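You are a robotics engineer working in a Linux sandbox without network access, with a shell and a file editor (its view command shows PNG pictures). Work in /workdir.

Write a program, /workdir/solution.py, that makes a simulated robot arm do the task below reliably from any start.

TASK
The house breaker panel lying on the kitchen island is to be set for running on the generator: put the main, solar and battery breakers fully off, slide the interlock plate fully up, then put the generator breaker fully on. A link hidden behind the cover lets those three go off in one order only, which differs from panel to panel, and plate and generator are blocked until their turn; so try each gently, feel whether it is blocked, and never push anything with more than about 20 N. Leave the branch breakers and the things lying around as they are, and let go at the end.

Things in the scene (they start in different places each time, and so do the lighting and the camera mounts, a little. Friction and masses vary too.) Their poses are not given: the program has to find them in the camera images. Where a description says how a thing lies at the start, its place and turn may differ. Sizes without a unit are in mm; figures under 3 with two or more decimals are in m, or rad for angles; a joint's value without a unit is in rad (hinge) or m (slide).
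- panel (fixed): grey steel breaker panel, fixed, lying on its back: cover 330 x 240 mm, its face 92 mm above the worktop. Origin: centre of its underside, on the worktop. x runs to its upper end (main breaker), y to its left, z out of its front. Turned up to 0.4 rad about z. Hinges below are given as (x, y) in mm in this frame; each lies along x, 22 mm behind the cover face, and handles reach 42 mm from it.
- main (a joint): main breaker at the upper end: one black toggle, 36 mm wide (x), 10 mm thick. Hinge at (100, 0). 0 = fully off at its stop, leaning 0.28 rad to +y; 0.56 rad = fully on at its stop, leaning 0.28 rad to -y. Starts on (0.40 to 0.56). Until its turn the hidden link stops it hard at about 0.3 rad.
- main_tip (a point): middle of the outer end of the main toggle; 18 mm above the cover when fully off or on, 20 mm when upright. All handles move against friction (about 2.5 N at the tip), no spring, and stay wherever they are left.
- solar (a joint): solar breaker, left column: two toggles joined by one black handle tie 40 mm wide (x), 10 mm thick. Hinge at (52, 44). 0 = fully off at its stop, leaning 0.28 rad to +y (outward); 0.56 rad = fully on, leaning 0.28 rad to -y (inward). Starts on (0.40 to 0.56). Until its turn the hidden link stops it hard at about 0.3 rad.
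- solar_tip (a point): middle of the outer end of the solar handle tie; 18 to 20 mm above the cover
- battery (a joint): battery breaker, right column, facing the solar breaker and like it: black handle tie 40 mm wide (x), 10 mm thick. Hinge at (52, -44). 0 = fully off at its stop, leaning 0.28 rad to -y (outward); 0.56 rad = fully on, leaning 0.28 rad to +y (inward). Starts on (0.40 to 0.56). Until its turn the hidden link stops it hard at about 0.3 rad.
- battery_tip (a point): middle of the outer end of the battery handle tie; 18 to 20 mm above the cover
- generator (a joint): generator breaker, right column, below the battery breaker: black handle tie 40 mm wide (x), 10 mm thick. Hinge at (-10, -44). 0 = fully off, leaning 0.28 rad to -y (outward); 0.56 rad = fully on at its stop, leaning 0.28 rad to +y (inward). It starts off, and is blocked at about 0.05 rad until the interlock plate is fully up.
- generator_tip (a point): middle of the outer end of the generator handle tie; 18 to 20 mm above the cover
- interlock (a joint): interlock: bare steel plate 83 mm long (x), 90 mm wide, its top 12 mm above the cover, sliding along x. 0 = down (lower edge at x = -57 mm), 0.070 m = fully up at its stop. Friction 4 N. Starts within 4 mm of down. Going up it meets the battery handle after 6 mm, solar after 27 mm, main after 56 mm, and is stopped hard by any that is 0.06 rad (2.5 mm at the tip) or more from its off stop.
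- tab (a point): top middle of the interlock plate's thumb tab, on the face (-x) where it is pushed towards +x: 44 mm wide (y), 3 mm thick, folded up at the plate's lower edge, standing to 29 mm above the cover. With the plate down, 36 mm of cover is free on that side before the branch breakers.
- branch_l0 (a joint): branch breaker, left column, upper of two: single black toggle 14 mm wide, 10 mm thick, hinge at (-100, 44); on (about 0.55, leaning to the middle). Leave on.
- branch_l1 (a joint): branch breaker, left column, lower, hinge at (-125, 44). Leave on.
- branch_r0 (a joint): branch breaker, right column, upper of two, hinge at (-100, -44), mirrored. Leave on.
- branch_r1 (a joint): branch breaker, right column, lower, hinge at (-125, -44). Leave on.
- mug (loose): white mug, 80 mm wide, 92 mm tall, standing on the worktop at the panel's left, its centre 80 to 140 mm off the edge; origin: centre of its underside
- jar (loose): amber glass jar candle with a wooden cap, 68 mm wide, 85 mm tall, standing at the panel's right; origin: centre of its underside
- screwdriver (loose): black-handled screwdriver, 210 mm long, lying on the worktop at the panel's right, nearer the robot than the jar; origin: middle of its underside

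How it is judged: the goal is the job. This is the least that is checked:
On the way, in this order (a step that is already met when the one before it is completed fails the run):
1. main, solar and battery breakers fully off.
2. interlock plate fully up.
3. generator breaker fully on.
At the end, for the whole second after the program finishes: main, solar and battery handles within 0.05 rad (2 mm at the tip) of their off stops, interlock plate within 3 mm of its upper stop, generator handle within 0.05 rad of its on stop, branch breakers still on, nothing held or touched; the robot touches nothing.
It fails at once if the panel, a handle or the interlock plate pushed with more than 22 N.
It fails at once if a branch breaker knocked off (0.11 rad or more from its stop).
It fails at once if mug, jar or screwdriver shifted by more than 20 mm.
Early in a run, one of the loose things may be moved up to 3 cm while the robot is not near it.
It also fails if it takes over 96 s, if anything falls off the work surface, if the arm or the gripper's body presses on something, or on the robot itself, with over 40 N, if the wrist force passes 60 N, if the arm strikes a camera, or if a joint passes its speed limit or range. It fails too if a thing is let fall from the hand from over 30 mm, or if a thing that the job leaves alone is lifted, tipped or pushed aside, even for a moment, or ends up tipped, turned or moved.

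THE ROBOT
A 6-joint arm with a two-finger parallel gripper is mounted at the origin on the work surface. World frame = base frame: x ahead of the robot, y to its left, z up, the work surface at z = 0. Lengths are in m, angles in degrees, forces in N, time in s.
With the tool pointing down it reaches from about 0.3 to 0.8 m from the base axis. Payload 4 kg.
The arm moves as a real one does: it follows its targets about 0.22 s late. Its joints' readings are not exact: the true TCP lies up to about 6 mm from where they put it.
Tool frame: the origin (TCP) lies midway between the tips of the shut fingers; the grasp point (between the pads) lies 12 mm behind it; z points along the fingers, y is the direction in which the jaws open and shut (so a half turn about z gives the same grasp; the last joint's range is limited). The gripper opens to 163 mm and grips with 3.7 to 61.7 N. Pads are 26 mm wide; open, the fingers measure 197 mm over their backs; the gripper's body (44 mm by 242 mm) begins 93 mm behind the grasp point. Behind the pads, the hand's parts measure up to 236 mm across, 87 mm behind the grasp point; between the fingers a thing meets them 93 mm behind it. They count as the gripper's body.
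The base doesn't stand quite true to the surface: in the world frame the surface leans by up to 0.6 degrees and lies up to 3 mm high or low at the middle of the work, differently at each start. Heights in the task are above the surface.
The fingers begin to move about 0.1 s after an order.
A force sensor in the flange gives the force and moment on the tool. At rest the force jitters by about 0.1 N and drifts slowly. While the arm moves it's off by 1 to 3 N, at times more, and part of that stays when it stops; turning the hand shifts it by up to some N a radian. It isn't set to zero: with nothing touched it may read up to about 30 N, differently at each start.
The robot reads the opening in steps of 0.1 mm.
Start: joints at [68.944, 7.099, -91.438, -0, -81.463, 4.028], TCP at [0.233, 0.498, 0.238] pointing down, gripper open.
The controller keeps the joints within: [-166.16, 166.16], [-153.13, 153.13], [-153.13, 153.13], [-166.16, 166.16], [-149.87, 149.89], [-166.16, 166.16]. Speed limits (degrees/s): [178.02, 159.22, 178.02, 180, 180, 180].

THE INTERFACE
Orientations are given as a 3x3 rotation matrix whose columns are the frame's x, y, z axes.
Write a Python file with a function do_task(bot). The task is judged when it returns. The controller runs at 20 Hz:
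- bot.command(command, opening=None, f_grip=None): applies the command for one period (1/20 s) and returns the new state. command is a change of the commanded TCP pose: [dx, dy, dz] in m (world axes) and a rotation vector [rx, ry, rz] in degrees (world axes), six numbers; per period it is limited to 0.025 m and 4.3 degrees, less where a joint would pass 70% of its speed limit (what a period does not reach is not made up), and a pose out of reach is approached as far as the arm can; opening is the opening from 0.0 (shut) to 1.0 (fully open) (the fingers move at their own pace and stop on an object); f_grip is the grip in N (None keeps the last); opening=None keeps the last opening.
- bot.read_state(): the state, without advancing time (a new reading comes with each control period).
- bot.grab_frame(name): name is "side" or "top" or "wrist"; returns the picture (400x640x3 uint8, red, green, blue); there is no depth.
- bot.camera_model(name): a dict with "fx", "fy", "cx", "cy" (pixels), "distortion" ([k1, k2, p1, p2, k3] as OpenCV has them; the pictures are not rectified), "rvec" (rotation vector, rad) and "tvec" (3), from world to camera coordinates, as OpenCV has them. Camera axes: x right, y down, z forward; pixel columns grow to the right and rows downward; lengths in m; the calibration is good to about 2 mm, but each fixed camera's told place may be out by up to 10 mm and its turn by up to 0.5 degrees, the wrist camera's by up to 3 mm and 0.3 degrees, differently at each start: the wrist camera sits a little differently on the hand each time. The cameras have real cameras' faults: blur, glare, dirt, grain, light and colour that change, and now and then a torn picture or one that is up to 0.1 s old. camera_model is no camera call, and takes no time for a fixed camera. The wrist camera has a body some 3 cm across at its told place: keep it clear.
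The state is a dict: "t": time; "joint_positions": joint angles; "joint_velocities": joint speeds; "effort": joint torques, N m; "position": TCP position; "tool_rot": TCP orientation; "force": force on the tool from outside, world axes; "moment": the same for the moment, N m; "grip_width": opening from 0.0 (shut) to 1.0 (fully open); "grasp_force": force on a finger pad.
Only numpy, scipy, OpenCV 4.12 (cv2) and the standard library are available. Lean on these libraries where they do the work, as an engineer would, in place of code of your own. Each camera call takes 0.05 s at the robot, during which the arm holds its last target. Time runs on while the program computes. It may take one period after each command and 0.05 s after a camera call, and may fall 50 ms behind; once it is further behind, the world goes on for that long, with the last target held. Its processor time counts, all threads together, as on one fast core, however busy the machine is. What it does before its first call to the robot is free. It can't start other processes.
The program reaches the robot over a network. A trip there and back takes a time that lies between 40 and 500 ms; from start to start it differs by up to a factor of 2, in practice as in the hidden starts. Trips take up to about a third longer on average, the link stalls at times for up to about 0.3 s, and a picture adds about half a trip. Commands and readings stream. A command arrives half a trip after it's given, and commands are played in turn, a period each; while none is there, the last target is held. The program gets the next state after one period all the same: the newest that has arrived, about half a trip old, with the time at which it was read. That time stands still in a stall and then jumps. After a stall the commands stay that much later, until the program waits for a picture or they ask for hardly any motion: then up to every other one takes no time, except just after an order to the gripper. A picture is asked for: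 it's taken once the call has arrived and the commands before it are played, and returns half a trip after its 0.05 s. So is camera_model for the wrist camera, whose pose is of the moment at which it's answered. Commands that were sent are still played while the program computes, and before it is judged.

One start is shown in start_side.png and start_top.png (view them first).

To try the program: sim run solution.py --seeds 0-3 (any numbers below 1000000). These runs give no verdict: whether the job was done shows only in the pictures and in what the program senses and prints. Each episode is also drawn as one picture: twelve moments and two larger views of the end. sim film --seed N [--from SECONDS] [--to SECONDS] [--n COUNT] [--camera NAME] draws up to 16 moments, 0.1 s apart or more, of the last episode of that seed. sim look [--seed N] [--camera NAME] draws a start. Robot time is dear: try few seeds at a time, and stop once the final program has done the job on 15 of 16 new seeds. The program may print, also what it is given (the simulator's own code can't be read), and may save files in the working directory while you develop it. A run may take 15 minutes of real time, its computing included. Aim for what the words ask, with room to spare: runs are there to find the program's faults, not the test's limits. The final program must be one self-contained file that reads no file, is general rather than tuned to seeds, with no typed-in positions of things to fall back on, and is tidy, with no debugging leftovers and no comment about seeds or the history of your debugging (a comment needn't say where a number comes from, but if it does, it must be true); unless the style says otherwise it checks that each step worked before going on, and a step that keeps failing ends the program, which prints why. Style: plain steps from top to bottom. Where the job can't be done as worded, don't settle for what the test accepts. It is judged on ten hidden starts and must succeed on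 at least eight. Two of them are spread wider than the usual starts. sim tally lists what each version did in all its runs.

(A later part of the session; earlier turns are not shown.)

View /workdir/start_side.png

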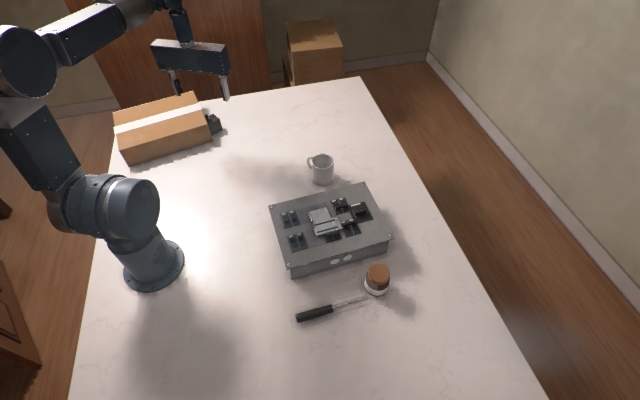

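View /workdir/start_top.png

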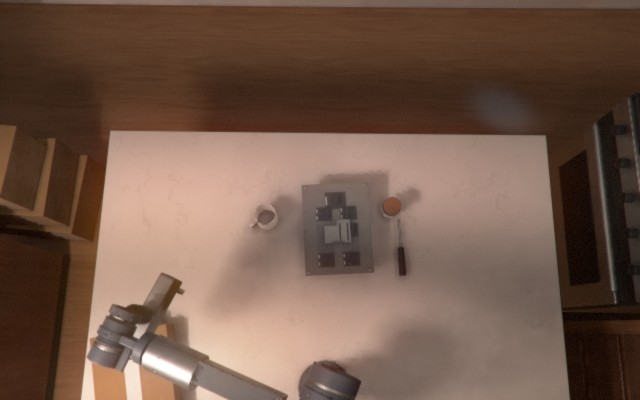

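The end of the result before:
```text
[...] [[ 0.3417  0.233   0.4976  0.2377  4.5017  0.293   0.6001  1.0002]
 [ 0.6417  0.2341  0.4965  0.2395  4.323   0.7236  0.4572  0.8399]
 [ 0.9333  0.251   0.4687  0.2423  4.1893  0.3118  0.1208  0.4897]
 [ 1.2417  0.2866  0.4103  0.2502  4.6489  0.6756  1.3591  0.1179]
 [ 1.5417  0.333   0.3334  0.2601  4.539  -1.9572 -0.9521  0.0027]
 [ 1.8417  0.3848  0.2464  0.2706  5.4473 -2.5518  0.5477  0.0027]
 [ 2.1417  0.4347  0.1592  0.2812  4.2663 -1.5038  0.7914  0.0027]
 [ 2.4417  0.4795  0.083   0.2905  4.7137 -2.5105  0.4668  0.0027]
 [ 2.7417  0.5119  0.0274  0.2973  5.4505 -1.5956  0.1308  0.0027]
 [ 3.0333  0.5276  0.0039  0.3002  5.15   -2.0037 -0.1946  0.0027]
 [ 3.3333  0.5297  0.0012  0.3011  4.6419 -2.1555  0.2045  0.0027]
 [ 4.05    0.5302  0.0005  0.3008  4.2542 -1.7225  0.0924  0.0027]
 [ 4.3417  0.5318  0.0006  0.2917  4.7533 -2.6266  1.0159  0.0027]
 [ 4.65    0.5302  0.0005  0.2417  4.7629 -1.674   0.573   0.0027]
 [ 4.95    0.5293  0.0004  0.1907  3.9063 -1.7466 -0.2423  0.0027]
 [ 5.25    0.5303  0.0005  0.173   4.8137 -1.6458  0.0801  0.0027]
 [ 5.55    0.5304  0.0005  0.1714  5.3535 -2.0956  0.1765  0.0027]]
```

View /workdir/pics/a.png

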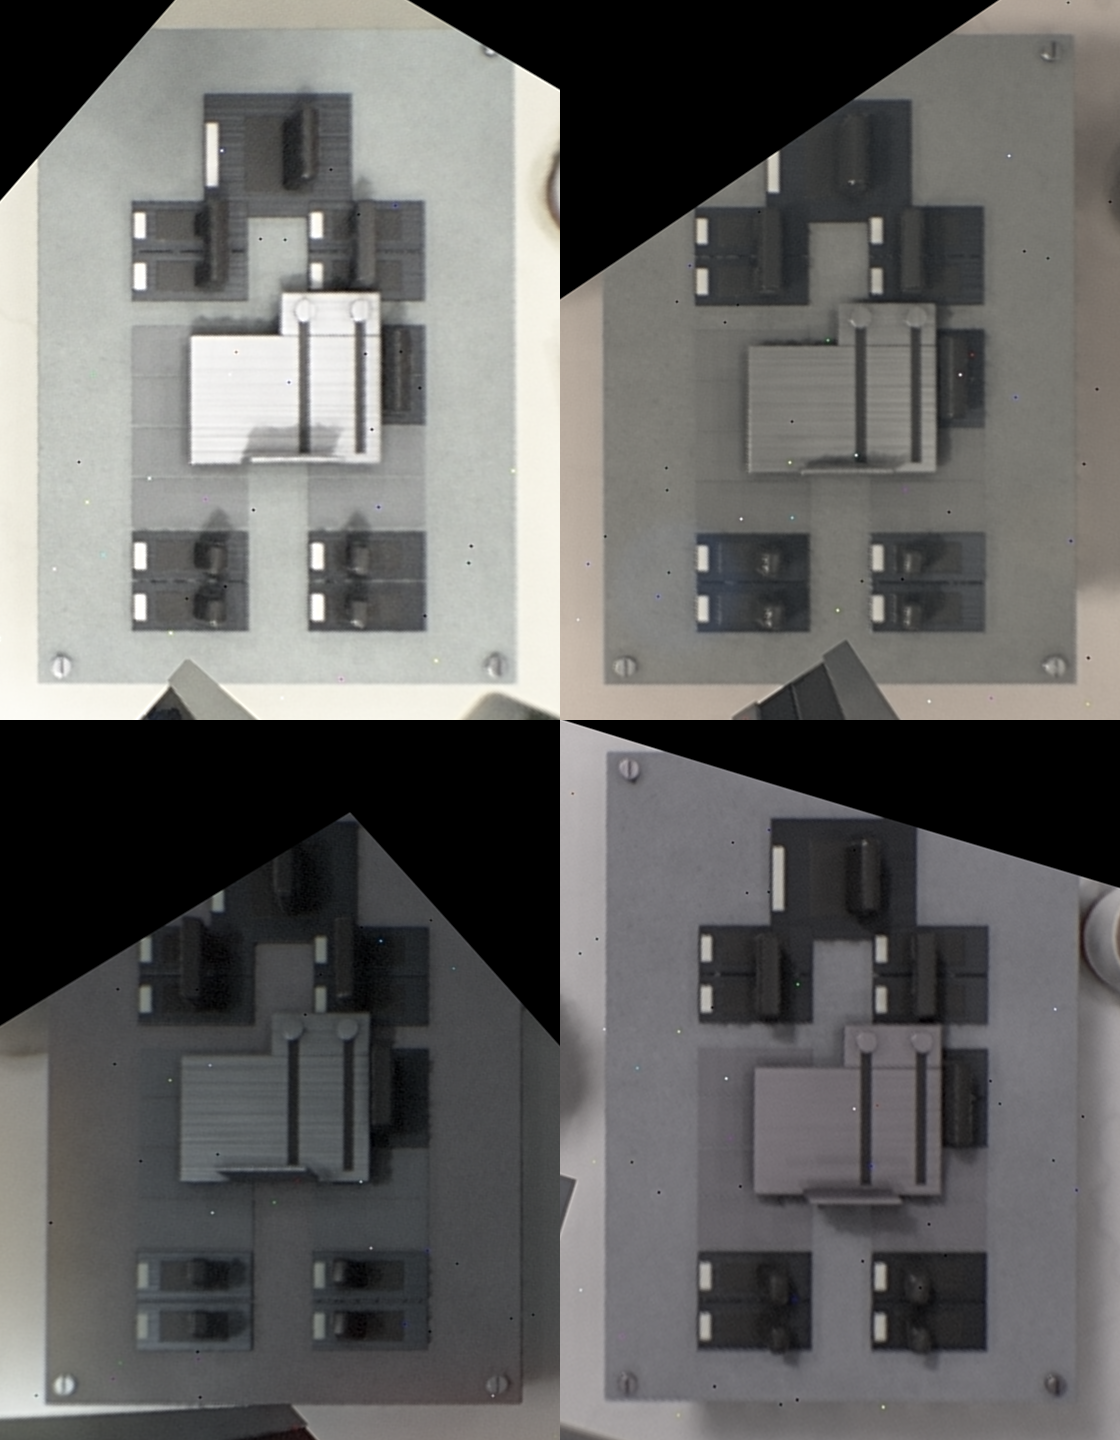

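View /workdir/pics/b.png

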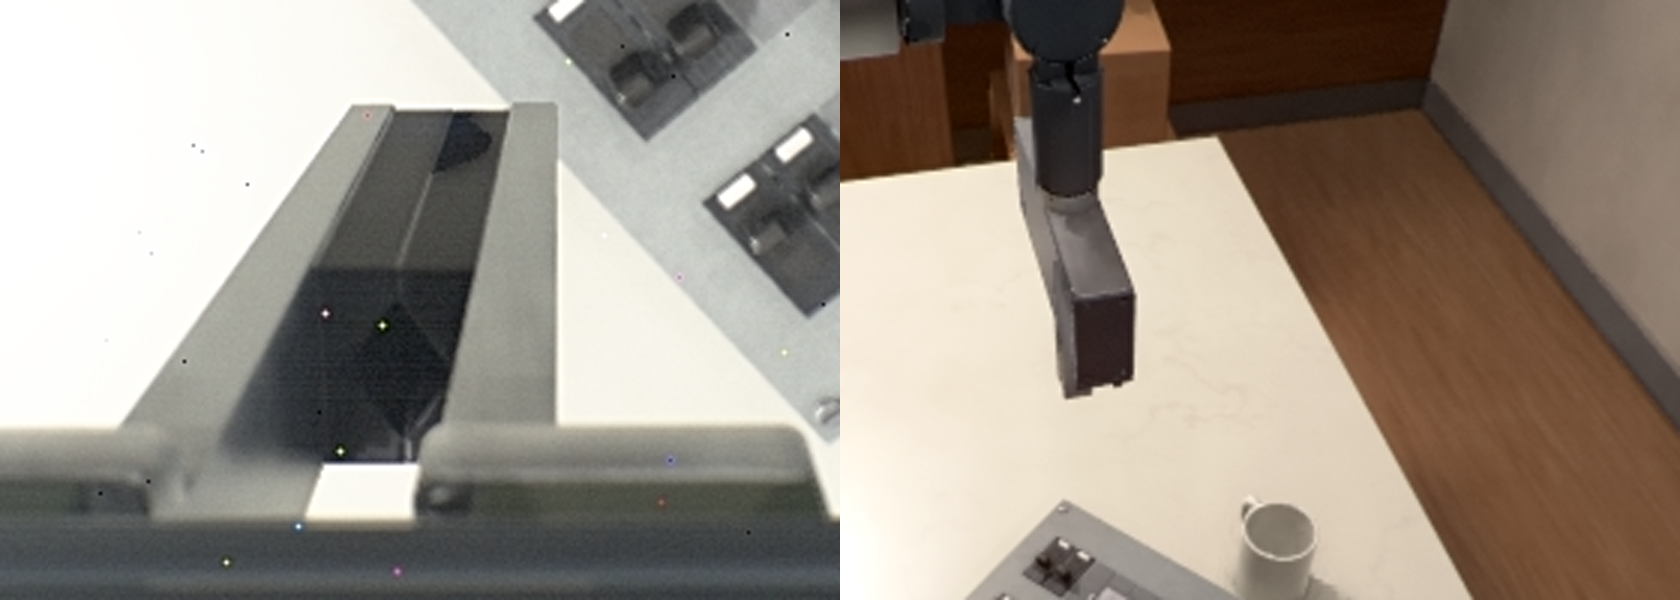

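```bash
cd /workdir; cat > vis.py <<'E'
import cv2
import numpy as np
from scipy.optimize import least_squares
from scipy.spatial.transform import Rotation

MM = 1e-3
COVER_HEIGHT = 92 * MM
BODIES = [(69, 131, -37, 37), (27, 77, 15, 73), (27, 77, -73, -15), (-35, 15, -73, -48),
          (-137.5, -87.5, 15, 73), (-137.5, -87.5, -73, -15)]
LABELS = [(100, 32.5, 32)] + [(x, y, 14) for x in (64.7, 39.3, -100, -125) for y in (69, -19.5)]


class Frame:
    """The panel's frame, with its origin raised to the cover face; local lengths in mm."""

    def __init__(self, x, y, z, yaw):
        self.origin = np.array([x, y, z])
        self.yaw = yaw
        self.axes = Rotation.from_euler("z", yaw).as_matrix()

    def world(self, point):
        return self.origin + np.asarray(point) * MM @ self.axes.T

    def local(self, point):
        return (point - self.origin) @ self.axes / MM


def project(points, cam):
    matrix = np.array([[cam["fx"], 0, cam["cx"]], [0, cam["fy"], cam["cy"]], [0, 0, 1]])
    pixels, _ = cv2.projectPoints(points.reshape(-1, 3), np.asarray(cam["rvec"], float), np.asarray(cam["tvec"], float),
                                  matrix, np.asarray(cam["distortion"], float))
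    return pixels.reshape(points.shape[:-1] + (2,))


def plan_view(picture, cam, frame, half_x, half_y, step):
    """The picture's log brightness on the cover plane; rows run along x, columns along y."""
    grey = cv2.medianBlur(cv2.cvtColor(picture, cv2.COLOR_RGB2GRAY), 3)
    x, y = np.meshgrid(np.arange(-half_x, half_x + step / 2, step), np.arange(-half_y, half_y + step / 2, step), indexing="ij")
    pixels = project(frame.world(np.dstack([x, y, 0 * x])), cam).astype(np.float32)
    return cv2.remap(np.log(grey + np.float32(8)), pixels, None, cv2.INTER_LINEAR, borderMode=cv2.BORDER_REPLICATE)


def cover_pattern(half_x, half_y, step):
    x, y = np.mgrid[-half_x:half_x + 1, -half_y:half_y + 1]
    pattern = np.where((abs(x) < 165) & (abs(y) < 120), 1.0, 1.6).astype(np.float32)
    for x0, x1, y0, y1 in BODIES:
        pattern[(x > x0) & (x < x1) & (y > y0) & (y < y1)] = 0
    for lx, ly, length in LABELS:
        pattern[(abs(x - lx) < length / 2) & (abs(y - ly) < 3)] = 1.6
    return cv2.GaussianBlur(pattern, None, step / 2)[::step, ::step].copy()


def band_pass(image, step):
    return image - cv2.GaussianBlur(image, None, 30 / step)


def match_cover(picture, cam, guess, reach, turns, step):
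    """Best match of the cover's pattern within `reach` mm and the given turns of a guess."""
    pattern = band_pass(cover_pattern(180, 132, step), step)
    half = reach + 180
    view = band_pass(plan_view(picture, cam, guess, half, half, step), step)
    middle = (len(view) - 1) / 2
    best = (-1, guess)
    for turn in turns:
        turned = cv2.warpAffine(view, cv2.getRotationMatrix2D((middle, middle), -turn, 1), view.shape)
        _, score, _, (col, row) = cv2.minMaxLoc(cv2.matchTemplate(turned, pattern, cv2.TM_CCOEFF_NORMED))
        if score > best[0]:
            shift = (np.array([row, col]) + (np.array(pattern.shape) - 1) / 2 - middle) * step
            yaw = guess.yaw + np.radians(turn)
            best = (score, Frame(*Frame(*guess.origin, yaw).world([*shift, 0]), yaw))
    return best
E
cat > t.py <<'E'
import pickle,glob,time
from vis import *
np.set_printoptions(precision=4,suppress=True)
for f in sorted(glob.glob('d/p1*')):
    o=pickle.load(open(f,'rb'))
    for n in ['top','side']:
        t=time.process_time();s,F=match_cover(*o[n],Frame(.55,0,.092,0),360,range(-180,180,5),6);print(n,s,F.origin,F.yaw,time.process_time()-t)
    t=time.process_time();s,F=match_cover(*o['w0'][:2],F,36,range(-6,7,1),3);print('w',s,F.origin,F.yaw,time.process_time()-t)
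E
python3 t.py
```

```text
top 0.7052786350250244 [ 0.5497 -0.149   0.092 ] -0.8726646259971648 0.053545839999999956
side 0.6006221771240234 [ 0.5413 -0.1483  0.092 ] -0.8726646259971648 0.05180412899999998
w 0.7290992140769958 [ 0.5408 -0.1568  0.092 ] -0.8377580409572781 0.02458919100000001
top 0.7543731927871704 [ 0.608  -0.0846  0.092 ] -0.6108652381980153 0.05318381999999988
side 0.49195775389671326 [ 0.6134 -0.0664  0.092 ] -0.6108652381980153 0.05105195000000018
w 0.6809040307998657 [ 0.5933 -0.0854  0.092 ] -0.593411945678072 0.023643588999999965
top 0.8091430068016052 [0.5745 0.2066 0.092 ] 0.8726646259971648 0.04739170800000014
side 0.6958432197570801 [0.5882 0.1824 0.092 ] 0.7853981633974483 0.04607146699999998
w 0.5432860851287842 [0.5835 0.1907 0.092 ] 0.8377580409572781 0.021972639000000127
top 0.7126531004905701 [ 0.571  -0.1248  0.092 ] 0.2617993877991494 0.05117717899999996
side 0.43037065863609314 [ 0.5664 -0.1153  0.092 ] 0.3490658503988659 0.050306779000000024
w 0.7459128499031067 [ 0.5653 -0.1219  0.092 ] 0.296705972839036 0.023583208999999883
```

```bash
cd /workdir; cat >> vis.py <<'E'


def refine_cover(picture, cam, frame):
    """Align the drawn cover with the picture, leaving out the parts that stand above it."""
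    half_x, half_y = 150, 90
    pattern = band_pass(cover_pattern(half_x, half_y, 1), 1)
    x, y = np.mgrid[-half_x:half_x + 1, -half_y:half_y + 1]
    plate = (x > -75) & (x < 35) & (y > -80) & (y < 55)
    corners = np.array([[sx * 130, sy * 70, 0] for sx in (-1, 1) for sy in (-1, 1)], float)
    for _ in range(2):
        view = band_pass(plan_view(picture, cam, frame, half_x, half_y, 1), 1)
        score, warp = cv2.findTransformECC(pattern, view, np.eye(2, 3, dtype=np.float32), cv2.MOTION_AFFINE,
                                           (cv2.TERM_CRITERIA_COUNT | cv2.TERM_CRITERIA_EPS, 30, 1e-4), np.uint8(~plate), 5)
        seen = cv2.transform((corners[None, :, 1::-1] + [half_y, half_x]), warp)[0] - [half_y, half_x]
        pixels = project(frame.world(np.c_[seen[:, ::-1], np.zeros(4)]), cam)
        fit = least_squares(lambda p: (project(Frame(*p).world(corners), cam) - pixels).ravel(), [*frame.origin, frame.yaw])
        frame = Frame(*fit.x)
    return score, frame
E
cat vis.py > probe2.py; cat >> probe2.py <<'E'
import pickle,time
np.set_printoptions(precision=2,suppress=True,linewidth=150)
def do_task(bot):
    s=bot.read_state(); out={}
    for n in ['top','side']: out[n]=(bot.grab_frame(n),bot.camera_model(n))
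    sc,F=match_cover(*out['top'],Frame(.55,0,.092,0),360,range(-180,180,5),6)
    P=s['position'].copy();R=s['tool_rot'].copy();log=[];tag='';W=163
    def cmd(d=np.zeros(6),**k):
        s=bot.command(d,**k);log.append((tag,F.local(P),W,F.local(s['position']),s['force']@F.axes,s['grip_width']*163,s['grasp_force'],s['t']));return s
    def wait(T):
        for i in range(int(T*20)): s=cmd()
        return s
    def go(p,T,w=None,turn=0):
        nonlocal P,R,W
        if w is not None: W=w
        p=F.world(p);Rn=Rotation.from_euler('z',F.yaw+turn).as_matrix()@np.diag([1.,-1,-1])
        n=int(T*20);u=np.linspace(0,1,n+1);u=u*u*(3-2*u)
        rv=Rotation.from_matrix(Rn@R.T).as_rotvec(degrees=True);D=p-P
        for d in np.diff(u):
            P=P+D*d;cmd(np.r_[D*d,rv*d],opening=W/163)
        R=Rn
    def ramp(w,rate,f):
        nonlocal W
        for W in np.linspace(W,w,int(abs(W-w)/rate*20)+1): cmd(opening=W/163,f_grip=f)
    go([0,23,165],2.5);wait(.8)
    out['w']=(bot.grab_frame('wrist'),bot.camera_model('wrist'),bot.read_state())
    sc,F=match_cover(*out['w'][:2],F,36,range(-6,7,1),3);print(sc,F.origin*1e3,F.yaw)
    sc,F=refine_cover(*out['w'][:2],F);print(sc,F.origin*1e3,F.yaw)
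    go([0,95,40],1.5,0);go([0,95,6],1);f0=wait(1)['force']
    tag='z'
    for i in range(200):
        P=P+[0,0,-1e-4];s=cmd([0,0,-1e-4,0,0,0])
        if s['force'][2]-f0[2]>2:break
    wait(.8);tag='';go([0,95,45],.7)
    go([-60,8,45],1,80);go([-60,8,20],.8);wait(.8)
    tag='tab';ramp(50,30,4);wait(1)
    for i in range(20): cmd(f_grip=7)
    ramp(80,200,4);tag='';wait(.4);go([-60,8,45],.6)
    go([55,62,45],1,90);go([55,62,9],.8);wait(.8)
    tag='solar';ramp(10,40,5);wait(1);ramp(90,200,5);tag='';wait(.6);go([55,62,45],.6)
    go([55,-62,45],1,90);go([55,-62,9],.8);wait(.8)
    tag='batt';ramp(10,80,5);wait(1);ramp(90,200,5);tag='';wait(.6);go([55,-62,45],.6)
    go([100,18,45],1,90);go([100,18,9],.8);wait(.8)
    tag='main';ramp(10,4000,5);cmd(opening=10/163,f_grip=5);W=10;wait(1.5);ramp(90,200,5);tag='';wait(.6);go([100,18,45],.6)
    out['log']=log
    pickle.dump(out,open('d/p2_%d.pkl'%time.time_ns(),'wb'))
E
sim run probe2.py --seeds 4; cat > t.py <<'E'
import pickle,glob,numpy as np,cv2
np.set_printoptions(precision=2,suppress=True,linewidth=150)
o=pickle.load(open(sorted(glob.glob('d/p2*'))[-1],'rb'))
for i,l in enumerate(o['log']):
    if l[0] and i%2==0: print(l[0],'%.2f'%l[7],l[1],'%.1f'%l[2],l[3],l[4],'%.1f %.1f'%l[5:7])
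cv2.imwrite('pics/a.png',o['w'][0][...,::-1])
E
python3 t.py
```

View /workdir/pics/a.png

```text
seed 4: ran (40.35 s, 0.17 s of it while the program computed)
  peaks (forces smoothed over 0.04 s; joint_speed as a share of its limit): {'wrist_N': 16.12, 'joint_speed': 0.18}
  printed:
    0.3952605724334717 [546.38 116.5   92.  ] -0.15707963267948966
    0.8369501380607521 [544.92 117.89  91.81] -0.1661040306405977
seed 4 drawn, picture: /workdir/pics/film_6_4.png
1 run
z 7.43 [-0.  95.   5.9] 0.0 [ 0.07 95.06  6.35] [-10.81   2.75  -2.99] 0.4 0.0
z 7.53 [-0.  95.   5.7] 0.0 [ 0.07 95.05  6.34] [-10.96   2.6   -3.08] 0.4 0.0
z 7.63 [-0.  95.   5.5] 0.0 [ 0.07 95.05  6.29] [-11.01   2.49  -3.32] 0.4 0.0
z 7.73 [-0.  95.   5.3] 0.0 [ 0.06 95.05  6.16] [-10.91   2.69  -3.24] 0.4 0.0
z 7.83 [-0.  95.   5.1] 0.0 [ 0.06 95.05  5.97] [-10.62   2.77  -3.39] 0.4 0.0
z 7.93 [-0.  95.   4.9] 0.0 [ 0.05 95.04  5.77] [-11.01   3.24  -3.29] 0.4 0.0
z 8.03 [-0.  95.   4.7] 0.0 [ 0.05 95.04  5.57] [-10.92   3.38  -3.34] 0.4 0.0
z 8.13 [-0.  95.   4.5] 0.0 [ 0.05 95.05  5.38] [-10.85   3.15  -3.68] 0.4 0.0
z 8.23 [-0.  95.   4.3] 0.0 [ 0.06 95.04  5.19] [-10.82   3.32  -3.45] 0.4 0.0
z 8.33 [-0.  95.   4.1] 0.0 [ 0.05 95.05  4.98] [-11.22   3.69  -3.15] 0.4 0.0
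z 8.43 [-0.  95.   3.9] 0.0 [ 0.05 95.04  4.78] [-10.95   3.42  -3.32] 0.4 0.0
z 8.53 [-0.  95.   3.7] 0.0 [ 0.05 95.05  4.59] [-11.13   3.17  -3.32] 0.4 0.0
z 8.63 [-0.  95.   3.5] 0.0 [ 0.05 95.05  4.39] [-11.2    2.69  -3.34] 0.4 0.0
z 8.73 [-0.  95.   3.3] 0.0 [ 0.06 95.04  4.19] [-11.09   2.68  -3.46] 0.4 0.0
z 8.83 [-0.  95.   3.1] 0.0 [ 0.06 95.04  3.99] [-11.35   2.42  -3.29] 0.4 0.0
z 8.93 [-0.  95.   2.9] 0.0 [ 0.05 95.05  3.78] [-11.23   2.32  -3.18] 0.4 0.0
z 9.03 [-0.  95.   2.7] 0.0 [ 0.05 95.04  3.58] [-11.05   2.41  -3.17] 0.4 0.0
z 9.13 [-0.  95.   2.5] 0.0 [ 0.06 95.05  3.39] [-11.11   2.58  -2.94] 0.4 0.0
z 9.23 [-0.  95.   2.3] 0.0 [ 0.05 95.04  3.19] [-11.13   2.62  -2.61] 0.4 0.0
z 9.33 [-0.  95.   2.1] 0.0 [ 0.06 95.05  2.99] [-11.26   2.48  -2.85] 0.4 0.0
z 9.43 [-0.  95.   1.9] 0.0 [ 0.06 95.04  2.79] [-11.77   2.74  -3.07] 0.4 0.0
z 9.53 [-0.  95.   1.7] 0.0 [ 0.05 95.04  2.58] [-11.47   2.5   -2.48] 0.4 0.0
z 9.63 [-0.  95.   1.5] 0.0 [ 0.05 95.04  2.38] [-11.26   2.52  -2.75] 0.4 0.0
z 9.73 [-0.  95.   1.3] 0.0 [ 0.05 95.05  2.18] [-11.34   2.19  -2.9 ] 0.4 0.0
z 9.83 [-0.  95.   1.1] 0.0 [ 0.05 95.05  1.99] [-10.99   2.3   -3.1 ] 0.4 0.0
z 9.93 [-0.  95.   0.9] 0.0 [ 0.06 95.05  1.78] [-11.21   2.47  -2.77] 0.4 0.0
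z 10.03 [-0.  95.   0.7] 0.0 [ 0.05 95.05  1.59] [-11.37   2.52  -3.23] 0.4 0.0
z 10.13 [-0.  95.   0.5] 0.0 [ 0.05 95.05  1.39] [-11.46   2.39  -3.05] 0.4 0.0
z 10.23 [-0.  95.   0.3] 0.0 [ 0.05 95.04  1.19] [-11.52   2.86  -3.1 ] 0.4 0.0
z 10.33 [-0.  95.   0.1] 0.0 [ 0.05 95.05  0.98] [-12.06   2.25  -2.8 ] 0.4 0.0
z 10.43 [-0.  95.  -0.1] 0.0 [ 0.06 95.05  0.79] [-12.13   2.3   -2.87] 0.4 0.0
z 10.53 [-0.  95.  -0.3] 0.0 [ 0.05 95.05  0.58] [-11.99   2.38  -2.62] 0.4 0.0
z 10.63 [-0.  95.  -0.5] 0.0 [ 0.05 95.05  0.38] [-11.9    2.47  -3.04] 0.4 0.0
z 10.73 [-0.  95.  -0.7] 0.0 [ 0.05 95.05  0.18] [-11.62   2.49  -2.94] 0.4 0.0
z 10.83 [-0.  95.  -0.9] 0.0 [ 0.06 95.04 -0.01] [-11.62   2.47  -2.99] 0.4 0.0
z 10.93 [-0.  95.  -1.1] 0.0 [ 0.06 95.05 -0.21] [-11.78   3.05  -3.05] 0.4 0.0
z 11.03 [-0.  95.  -1.3] 0.0 [ 0.06 95.04 -0.41] [-11.8    2.79  -2.33] 0.4 0.3
z 11.13 [-0.  95.  -1.4] 0.0 [ 0.06 95.05 -0.44] [-12.15   2.8   -0.29] 0.4 1.3
z 11.23 [-0.  95.  -1.4] 0.0 [ 0.06 95.05 -0.48] [-12.9    2.21   1.44] 0.4 2.1
z 11.33 [-0.  95.  -1.4] 0.0 [ 0.07 95.05 -0.5 ] [-13.33   2.13   3.38] 0.4 3.1
z 11.43 [-0.  95.  -1.4] 0.0 [ 0.07 95.05 -0.5 ] [-14.04   1.79   3.86] 0.4 3.4
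z 11.53 [-0.  95.  -1.4] 0.0 [ 0.08 95.06 -0.5 ] [-14.17   1.98   3.74] 0.4 3.4
z 11.63 [-0.  95.  -1.4] 0.0 [ 0.07 95.05 -0.5 ] [-14.19   1.86   3.85] 0.4 3.3
z 11.73 [-0.  95.  -1.4] 0.0 [ 0.08 95.05 -0.5 ] [-13.87   1.93   3.94] 0.4 3.3
z 11.83 [-0.  95.  -1.4] 0.0 [ 0.08 95.06 -0.49] [-13.88   1.75   3.86] 0.4 3.3
tab 15.23 [-60.   8.  20.] 80.0 [-59.92   8.04  20.36] [-11.23   2.15  -2.94] 80.0 0.0
tab 15.33 [-60.   8.  20.] 77.0 [-59.92   8.04  20.35] [-11.13   1.98  -3.18] 80.0 0.0
tab 15.43 [-60.   8.  20.] 74.0 [-59.93   8.04  20.34] [-11.39   2.05  -3.01] 79.4 0.0
tab 15.53 [-60.   8.  20.] 71.0 [-59.93   8.03  20.33] [-11.36   2.08  -3.26] 76.8 0.0
tab 15.63 [-60.   8.  20.] 68.0 [-59.93   8.03  20.33] [-11.37   2.14  -2.98] 73.9 0.0
tab 15.73 [-60.   8.  20.] 65.0 [-59.94   8.02  20.31] [-11.27   2.2   -3.17] 70.8 0.0
tab 15.83 [-60.   8.  20.] 62.0 [-59.94   8.03  20.32] [-11.37   2.14  -2.93] 67.8 0.0
tab 15.93 [-60.   8.  20.] 59.0 [-59.94   8.03  20.31] [-11.24   2.17  -3.02] 64.9 0.0
tab 16.03 [-60.   8.  20.] 56.0 [-59.94   8.03  20.32] [-11.19   2.14  -2.88] 61.8 0.0
tab 16.13 [-60.   8.  20.] 53.0 [-59.94   8.03  20.31] [-11.33   2.03  -2.87] 58.8 0.0
tab 16.23 [-60.   8.  20.] 50.0 [-59.96   7.94  20.29] [-11.31  -4.65  -2.29] 55.9 3.2
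tab 16.33 [-60.   8.  20.] 50.0 [-59.92   7.48  20.19] [-12.23  -6.41   1.3 ] 54.9 4.0
tab 16.43 [-60.   8.  20.] 50.0 [-59.88   7.36  20.18] [-13.59  -6.17   1.82] 54.7 4.0
tab 16.53 [-60.   8.  20.] 50.0 [-59.88   7.36  20.18] [-13.6   -6.14   1.82] 54.7 4.0
tab 16.63 [-60.   8.  20.] 50.0 [-59.88   7.36  20.19] [-13.49  -5.94   1.87] 54.7 4.0
tab 16.73 [-60.   8.  20.] 50.0 [-59.88   7.36  20.17] [-13.74  -6.02   1.88] 54.7 4.0
tab 16.83 [-60.   8.  20.] 50.0 [-59.88   7.37  20.18] [-13.36  -6.18   1.79] 54.7 4.0
tab 16.93 [-60.   8.  20.] 50.0 [-59.88   7.37  20.18] [-13.47  -6.08   1.97] 54.7 4.0
tab 17.03 [-60.   8.  20.] 50.0 [-59.88   7.36  20.18] [-13.53  -6.17   1.96] 54.7 4.0
tab 17.13 [-60.   8.  20.] 50.0 [-59.88   7.36  20.18] [-13.48  -6.23   1.89] 54.7 4.0
tab 17.23 [-60.   8.  20.] 50.0 [-59.88   7.36  20.18] [-13.59  -6.03   1.88] 54.7 4.0
tab 17.33 [-60.   8.  20.] 50.0 [-59.92   7.22  20.15] [-12.4  -12.31   2.76] 54.0 7.3
tab 17.43 [-60.   8.  20.] 50.0 [-59.89   6.87  20.1 ] [-12.89 -11.62   4.31] 53.4 7.0
tab 17.53 [-60.   8.  20.] 50.0 [-59.87   6.8   20.11] [-13.   -11.33   4.75] 53.2 7.0
tab 17.63 [-60.   8.  20.] 50.0 [-59.87   6.79  20.1 ] [-12.86 -11.48   4.58] 53.2 7.0
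tab 17.73 [-60.   8.  20.] 50.0 [-59.88   6.79  20.1 ] [-12.83 -11.33   4.79] 53.2 7.0
tab 17.83 [-60.   8.  20.] 50.0 [-59.88   6.78  20.09] [-12.93 -11.33   4.71] 53.2 7.0
tab 17.93 [-60.   8.  20.] 50.0 [-59.87   6.79  20.1 ] [-13.02 -11.35   4.57] 53.2 7.0
tab 18.03 [-60.   8.  20.] 50.0 [-59.87   6.79  20.1 ] [-13.05 -11.06   4.52] 53.2 7.0
tab 18.13 [-60.   8.  20.] 50.0 [-59.87   6.79  20.1 ] [-13.02 -11.38   4.48] 53.2 7.0
tab 18.23 [-60.   8.  20.] 50.0 [-59.87   6.8   20.1 ] [-12.93 -11.11   4.7 ] 53.2 7.0
tab 18.33 [-60.   8.  20.] 60.0 [-59.85   6.87  20.12] [-12.49  -4.49   1.54] 53.7 3.7
tab 18.43 [-60.   8.  20.] 80.0 [-59.86   6.86  20.1 ] [-12.64  -5.64   2.22] 53.7 4.0
solar 22.13 [55. 62.  9.] 88.0 [55.02 62.14  9.35] [-11.76   2.91  -2.57] 90.0 0.0
solar 22.23 [55. 62.  9.] 84.0 [55.01 62.14  9.33] [-11.5    2.94  -2.6 ] 90.0 0.0
solar 22.33 [55. 62.  9.] 80.0 [55.01 62.13  9.32] [-11.59   2.97  -2.71] 87.6 0.0
solar 22.43 [55. 62.  9.] 76.0 [55.   62.13  9.3 ] [-11.35   3.32  -2.47] 83.9 0.0
solar 22.53 [55. 62.  9.] 72.0 [55.   62.13  9.3 ] [-11.44   3.3   -2.7 ] 79.9 0.0
solar 22.63 [55. 62.  9.] 68.0 [55.   62.13  9.3 ] [-11.74   2.95  -2.47] 75.9 0.0
solar 22.73 [55. 62.  9.] 64.0 [54.99 62.13  9.29] [-11.47   3.04  -2.5 ] 71.9 0.0
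solar 22.83 [55. 62.  9.] 60.0 [55.   62.13  9.3 ] [-11.58   3.02  -2.65] 67.8 0.0
solar 22.93 [55. 62.  9.] 56.0 [55.09 61.94  9.36] [-12.28  -2.24   3.  ] 63.9 2.6
solar 23.03 [55. 62.  9.] 52.0 [55.21 61.68  9.35] [-12.04  -1.01   1.97] 59.9 2.1
solar 23.13 [55. 62.  9.] 48.0 [55.24 61.64  9.35] [-11.88  -1.     1.92] 55.9 2.0
solar 23.23 [55. 62.  9.] 44.0 [55.23 61.65  9.34] [-11.66  -0.77   1.67] 51.9 1.8
solar 23.33 [55. 62.  9.] 40.0 [55.23 61.65  9.33] [-11.53  -0.8    1.36] 48.0 1.7
solar 23.43 [55. 62.  9.] 36.0 [55.22 61.65  9.32] [-11.77  -0.84   0.76] 43.9 1.7
solar 23.53 [55. 62.  9.] 32.0 [55.23 61.65  9.35] [-12.09  -1.28   2.28] 40.0 2.1
solar 23.63 [55. 62.  9.] 28.0 [55.24 61.64  9.35] [-11.6   -1.13   1.78] 35.9 2.1
solar 23.73 [55. 62.  9.] 24.0 [55.24 61.66  9.35] [-11.78  -0.94   2.08] 31.9 2.0
solar 23.83 [55. 62.  9.] 20.0 [55.22 61.64  9.31] [-11.5   -0.84  -0.47] 27.9 1.8
solar 23.93 [55. 62.  9.] 16.0 [55.17 61.61  9.24] [-11.04  -1.2   -4.35] 23.9 1.7
solar 24.03 [55. 62.  9.] 12.0 [55.29 60.63  9.01] [-13.37  -7.46   1.77] 21.6 5.5
solar 24.13 [55. 62.  9.] 10.0 [55.33 60.48  8.99] [-14.16  -7.67   1.89] 21.4 5.5
solar 24.23 [55. 62.  9.] 10.0 [55.34 60.48  9.  ] [-14.19  -7.86   2.24] 21.4 5.5
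solar 24.33 [55. 62.  9.] 10.0 [55.33 60.49  9.  ] [-14.55  -7.34   2.17] 21.4 5.5
solar 24.43 [55. 62.  9.] 10.0 [55.34 60.49  9.  ] [-14.02  -7.67   2.01] 21.4 5.5
solar 24.53 [55. 62.  9.] 10.0 [55.34 60.48  9.  ] [-14.35  -7.72   2.23] 21.4 5.5
solar 24.63 [55. 62.  9.] 10.0 [55.34 60.48  9.  ] [-14.48  -7.64   1.94] 21.4 5.5
solar 24.73 [55. 62.  9.] 10.0 [55.34 60.48  9.  ] [-14.2   -7.6    2.02] 21.4 5.5
solar 24.83 [55. 62.  9.] 10.0 [55.34 60.47  9.  ] [-14.29  -7.45   2.  ] 21.4 5.5
solar 24.93 [55. 62.  9.] 10.0 [55.33 60.49  9.  ] [-14.38  -7.43   1.98] 21.4 5.5
solar 25.03 [55. 62.  9.] 10.0 [55.34 60.48  9.  ] [-14.35  -7.34   2.07] 21.4 5.5
solar 25.13 [55. 62.  9.] 10.0 [55.34 60.48  9.  ] [-14.09  -7.39   2.17] 21.4 5.5
solar 25.23 [55. 62.  9.] 30.0 [55.33 60.48  9.  ] [-14.26  -7.32   2.2 ] 21.4 5.5
solar 25.33 [55. 62.  9.] 50.0 [55.33 60.48  8.99] [-14.26  -7.41   2.1 ] 21.4 5.5
solar 25.43 [55. 62.  9.] 70.0 [55.43 60.67  9.  ] [-12.01   2.7   -3.04] 28.8 0.0
solar 25.53 [55. 62.  9.] 90.0 [55.45 60.66  8.99] [-11.73   2.24  -3.51] 46.3 0.0
batt 29.43 [ 55. -62.   9.] 86.0 [ 55.07 -61.94   9.36] [-11.88   2.85  -3.64] 90.0 0.0
batt 29.53 [ 55. -62.   9.] 78.0 [ 55.06 -61.95   9.35] [-11.74   2.79  -3.35] 90.0 0.0
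batt 29.63 [ 55. -62.   9.] 70.0 [ 55.04 -61.92   9.32] [-11.89   2.93  -3.65] 85.6 0.0
batt 29.73 [ 55. -62.   9.] 62.0 [ 55.   -61.84   9.3 ] [-11.79   2.3   -3.93] 78.2 0.0
batt 29.83 [ 55. -62.   9.] 54.0 [ 55.   -61.84   9.3 ] [-11.76   2.49  -3.84] 70.2 0.0
batt 29.93 [ 55. -62.   9.] 46.0 [ 55.07 -61.56   9.35] [-12.55   7.1    1.37] 62.2 2.4
batt 30.03 [ 55. -62.   9.] 38.0 [ 55.14 -61.15   9.32] [-11.8    7.23   1.55] 54.2 2.2
batt 30.13 [ 55. -62.   9.] 30.0 [ 55.19 -60.71   9.33] [-13.    12.51   7.17] 47.8 5.0
batt 30.23 [ 55. -62.   9.] 22.0 [ 55.19 -60.48   9.32] [-12.43  12.55   7.32] 47.3 5.0
batt 30.33 [ 55. -62.   9.] 14.0 [ 55.2  -60.49   9.32] [-12.51  12.58   7.37] 47.3 5.0
batt 30.43 [ 55. -62.   9.] 10.0 [ 55.19 -60.49   9.31] [-12.36  12.47   7.25] 47.3 5.0
batt 30.53 [ 55. -62.   9.] 10.0 [ 55.2  -60.48   9.31] [-12.42  12.58   7.26] 47.3 5.0
batt 30.63 [ 55. -62.   9.] 10.0 [ 55.2  -60.49   9.32] [-12.57  12.68   7.42] 47.3 5.0
batt 30.73 [ 55. -62.   9.] 10.0 [ 55.2  -60.49   9.32] [-12.57  12.63   7.38] 47.3 5.0
batt 30.83 [ 55. -62.   9.] 10.0 [ 55.19 -60.49   9.32] [-12.57  12.8    7.46] 47.3 5.0
batt 30.93 [ 55. -62.   9.] 10.0 [ 55.2  -60.48   9.32] [-12.46  12.81   7.06] 47.3 5.0
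batt 31.03 [ 55. -62.   9.] 10.0 [ 55.19 -60.49   9.32] [-12.51  12.48   7.34] 47.3 5.0
batt 31.13 [ 55. -62.   9.] 10.0 [ 55.19 -60.48   9.31] [-12.45  12.76   7.16] 47.3 5.0
batt 31.23 [ 55. -62.   9.] 10.0 [ 55.2  -60.49   9.31] [-12.55  12.7    7.19] 47.3 5.0
batt 31.33 [ 55. -62.   9.] 10.0 [ 55.19 -60.48   9.32] [-12.46  12.65   7.3 ] 47.3 5.0
batt 31.43 [ 55. -62.   9.] 10.0 [ 55.19 -60.48   9.32] [-12.74  12.59   7.31] 47.3 5.0
batt 31.53 [ 55. -62.   9.] 30.0 [ 55.2  -60.48   9.32] [-12.78  12.51   7.37] 47.3 5.0
batt 31.63 [ 55. -62.   9.] 50.0 [ 55.19 -60.49   9.31] [-12.42  12.59   7.12] 47.3 5.0
batt 31.73 [ 55. -62.   9.] 70.0 [ 55.19 -60.48   9.31] [-12.74  12.48   7.18] 47.3 5.0
batt 31.83 [ 55. -62.   9.] 90.0 [ 55.03 -60.65   9.12] [-11.66   2.66  -3.62] 50.8 0.0
main 35.73 [100.  18.   9.] 90.0 [100.06  18.07   9.37] [-11.96   2.38  -3.33] 90.0 0.0
main 35.83 [100.  18.   9.] 10.0 [100.05  18.08   9.35] [-12.04   2.75  -3.11] 90.0 0.0
main 35.93 [100.  18.   9.] 10.0 [100.05  18.06   9.33] [-12.     2.43  -3.32] 83.3 0.0
main 36.03 [100.  18.   9.] 10.0 [100.04  18.07   9.33] [-11.75   2.58  -3.37] 65.5 0.0
main 36.13 [100.  18.   9.] 10.0 [100.39  17.36   9.49] [-12.24  -3.56   2.35] 46.1 2.7
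main 36.23 [100.  18.   9.] 10.0 [100.42  17.31   9.49] [-11.27  -2.66   0.17] 26.6 3.0
main 36.33 [100.  18.   9.] 10.0 [100.37  16.87   9.31] [-10.81  -6.94  -0.6 ] 22.2 5.1
main 36.43 [100.  18.   9.] 10.0 [100.37  16.86   9.31] [-10.6   -7.22  -0.45] 22.1 5.2
main 36.53 [100.  18.   9.] 10.0 [100.37  16.86   9.31] [-10.84  -7.26  -0.23] 22.1 5.2
main 36.63 [100.  18.   9.] 10.0 [100.38  16.85   9.31] [-10.7  -7.4  -0.5] 22.1 5.2
main 36.73 [100.  18.   9.] 10.0 [100.37  16.86   9.31] [-10.64  -7.41  -0.5 ] 22.1 5.2
main 36.83 [100.  18.   9.] 10.0 [100.38  16.86   9.31] [-10.72  -7.47  -0.52] 22.1 5.2
main 36.93 [100.  18.   9.] 10.0 [100.37  16.86   9.31] [-10.66  -7.28  -0.61] 22.1 5.2
main 37.03 [100.  18.   9.] 10.0 [100.37  16.86   9.31] [-10.61  -7.2   -0.48] 22.1 5.2
main 37.13 [100.  18.   9.] 10.0 [100.38  16.86   9.32] [-10.56  -7.3   -0.61] 22.1 5.2
main 37.23 [100.  18.   9.] 10.0 [100.37  16.87   9.32] [-10.82  -7.29  -0.43] 22.1 5.2
main 37.27 [100.  18.   9.] 20.0 [100.37  16.86   9.31] [-10.7   -7.23  -0.4 ] 22.1 5.2
main 37.27 [100.  18.   9.] 40.0 [100.37  16.86   9.31] [-10.7   -7.23  -0.4 ] 22.1 5.2
main 37.53 [100.  18.   9.] 60.0 [100.37  16.87   9.31] [-10.59  -7.19  -0.37] 22.1 5.2
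main 37.63 [100.  18.   9.] 80.0 [100.37  16.85   9.31] [-10.63  -7.29  -0.75] 22.1 5.2
```

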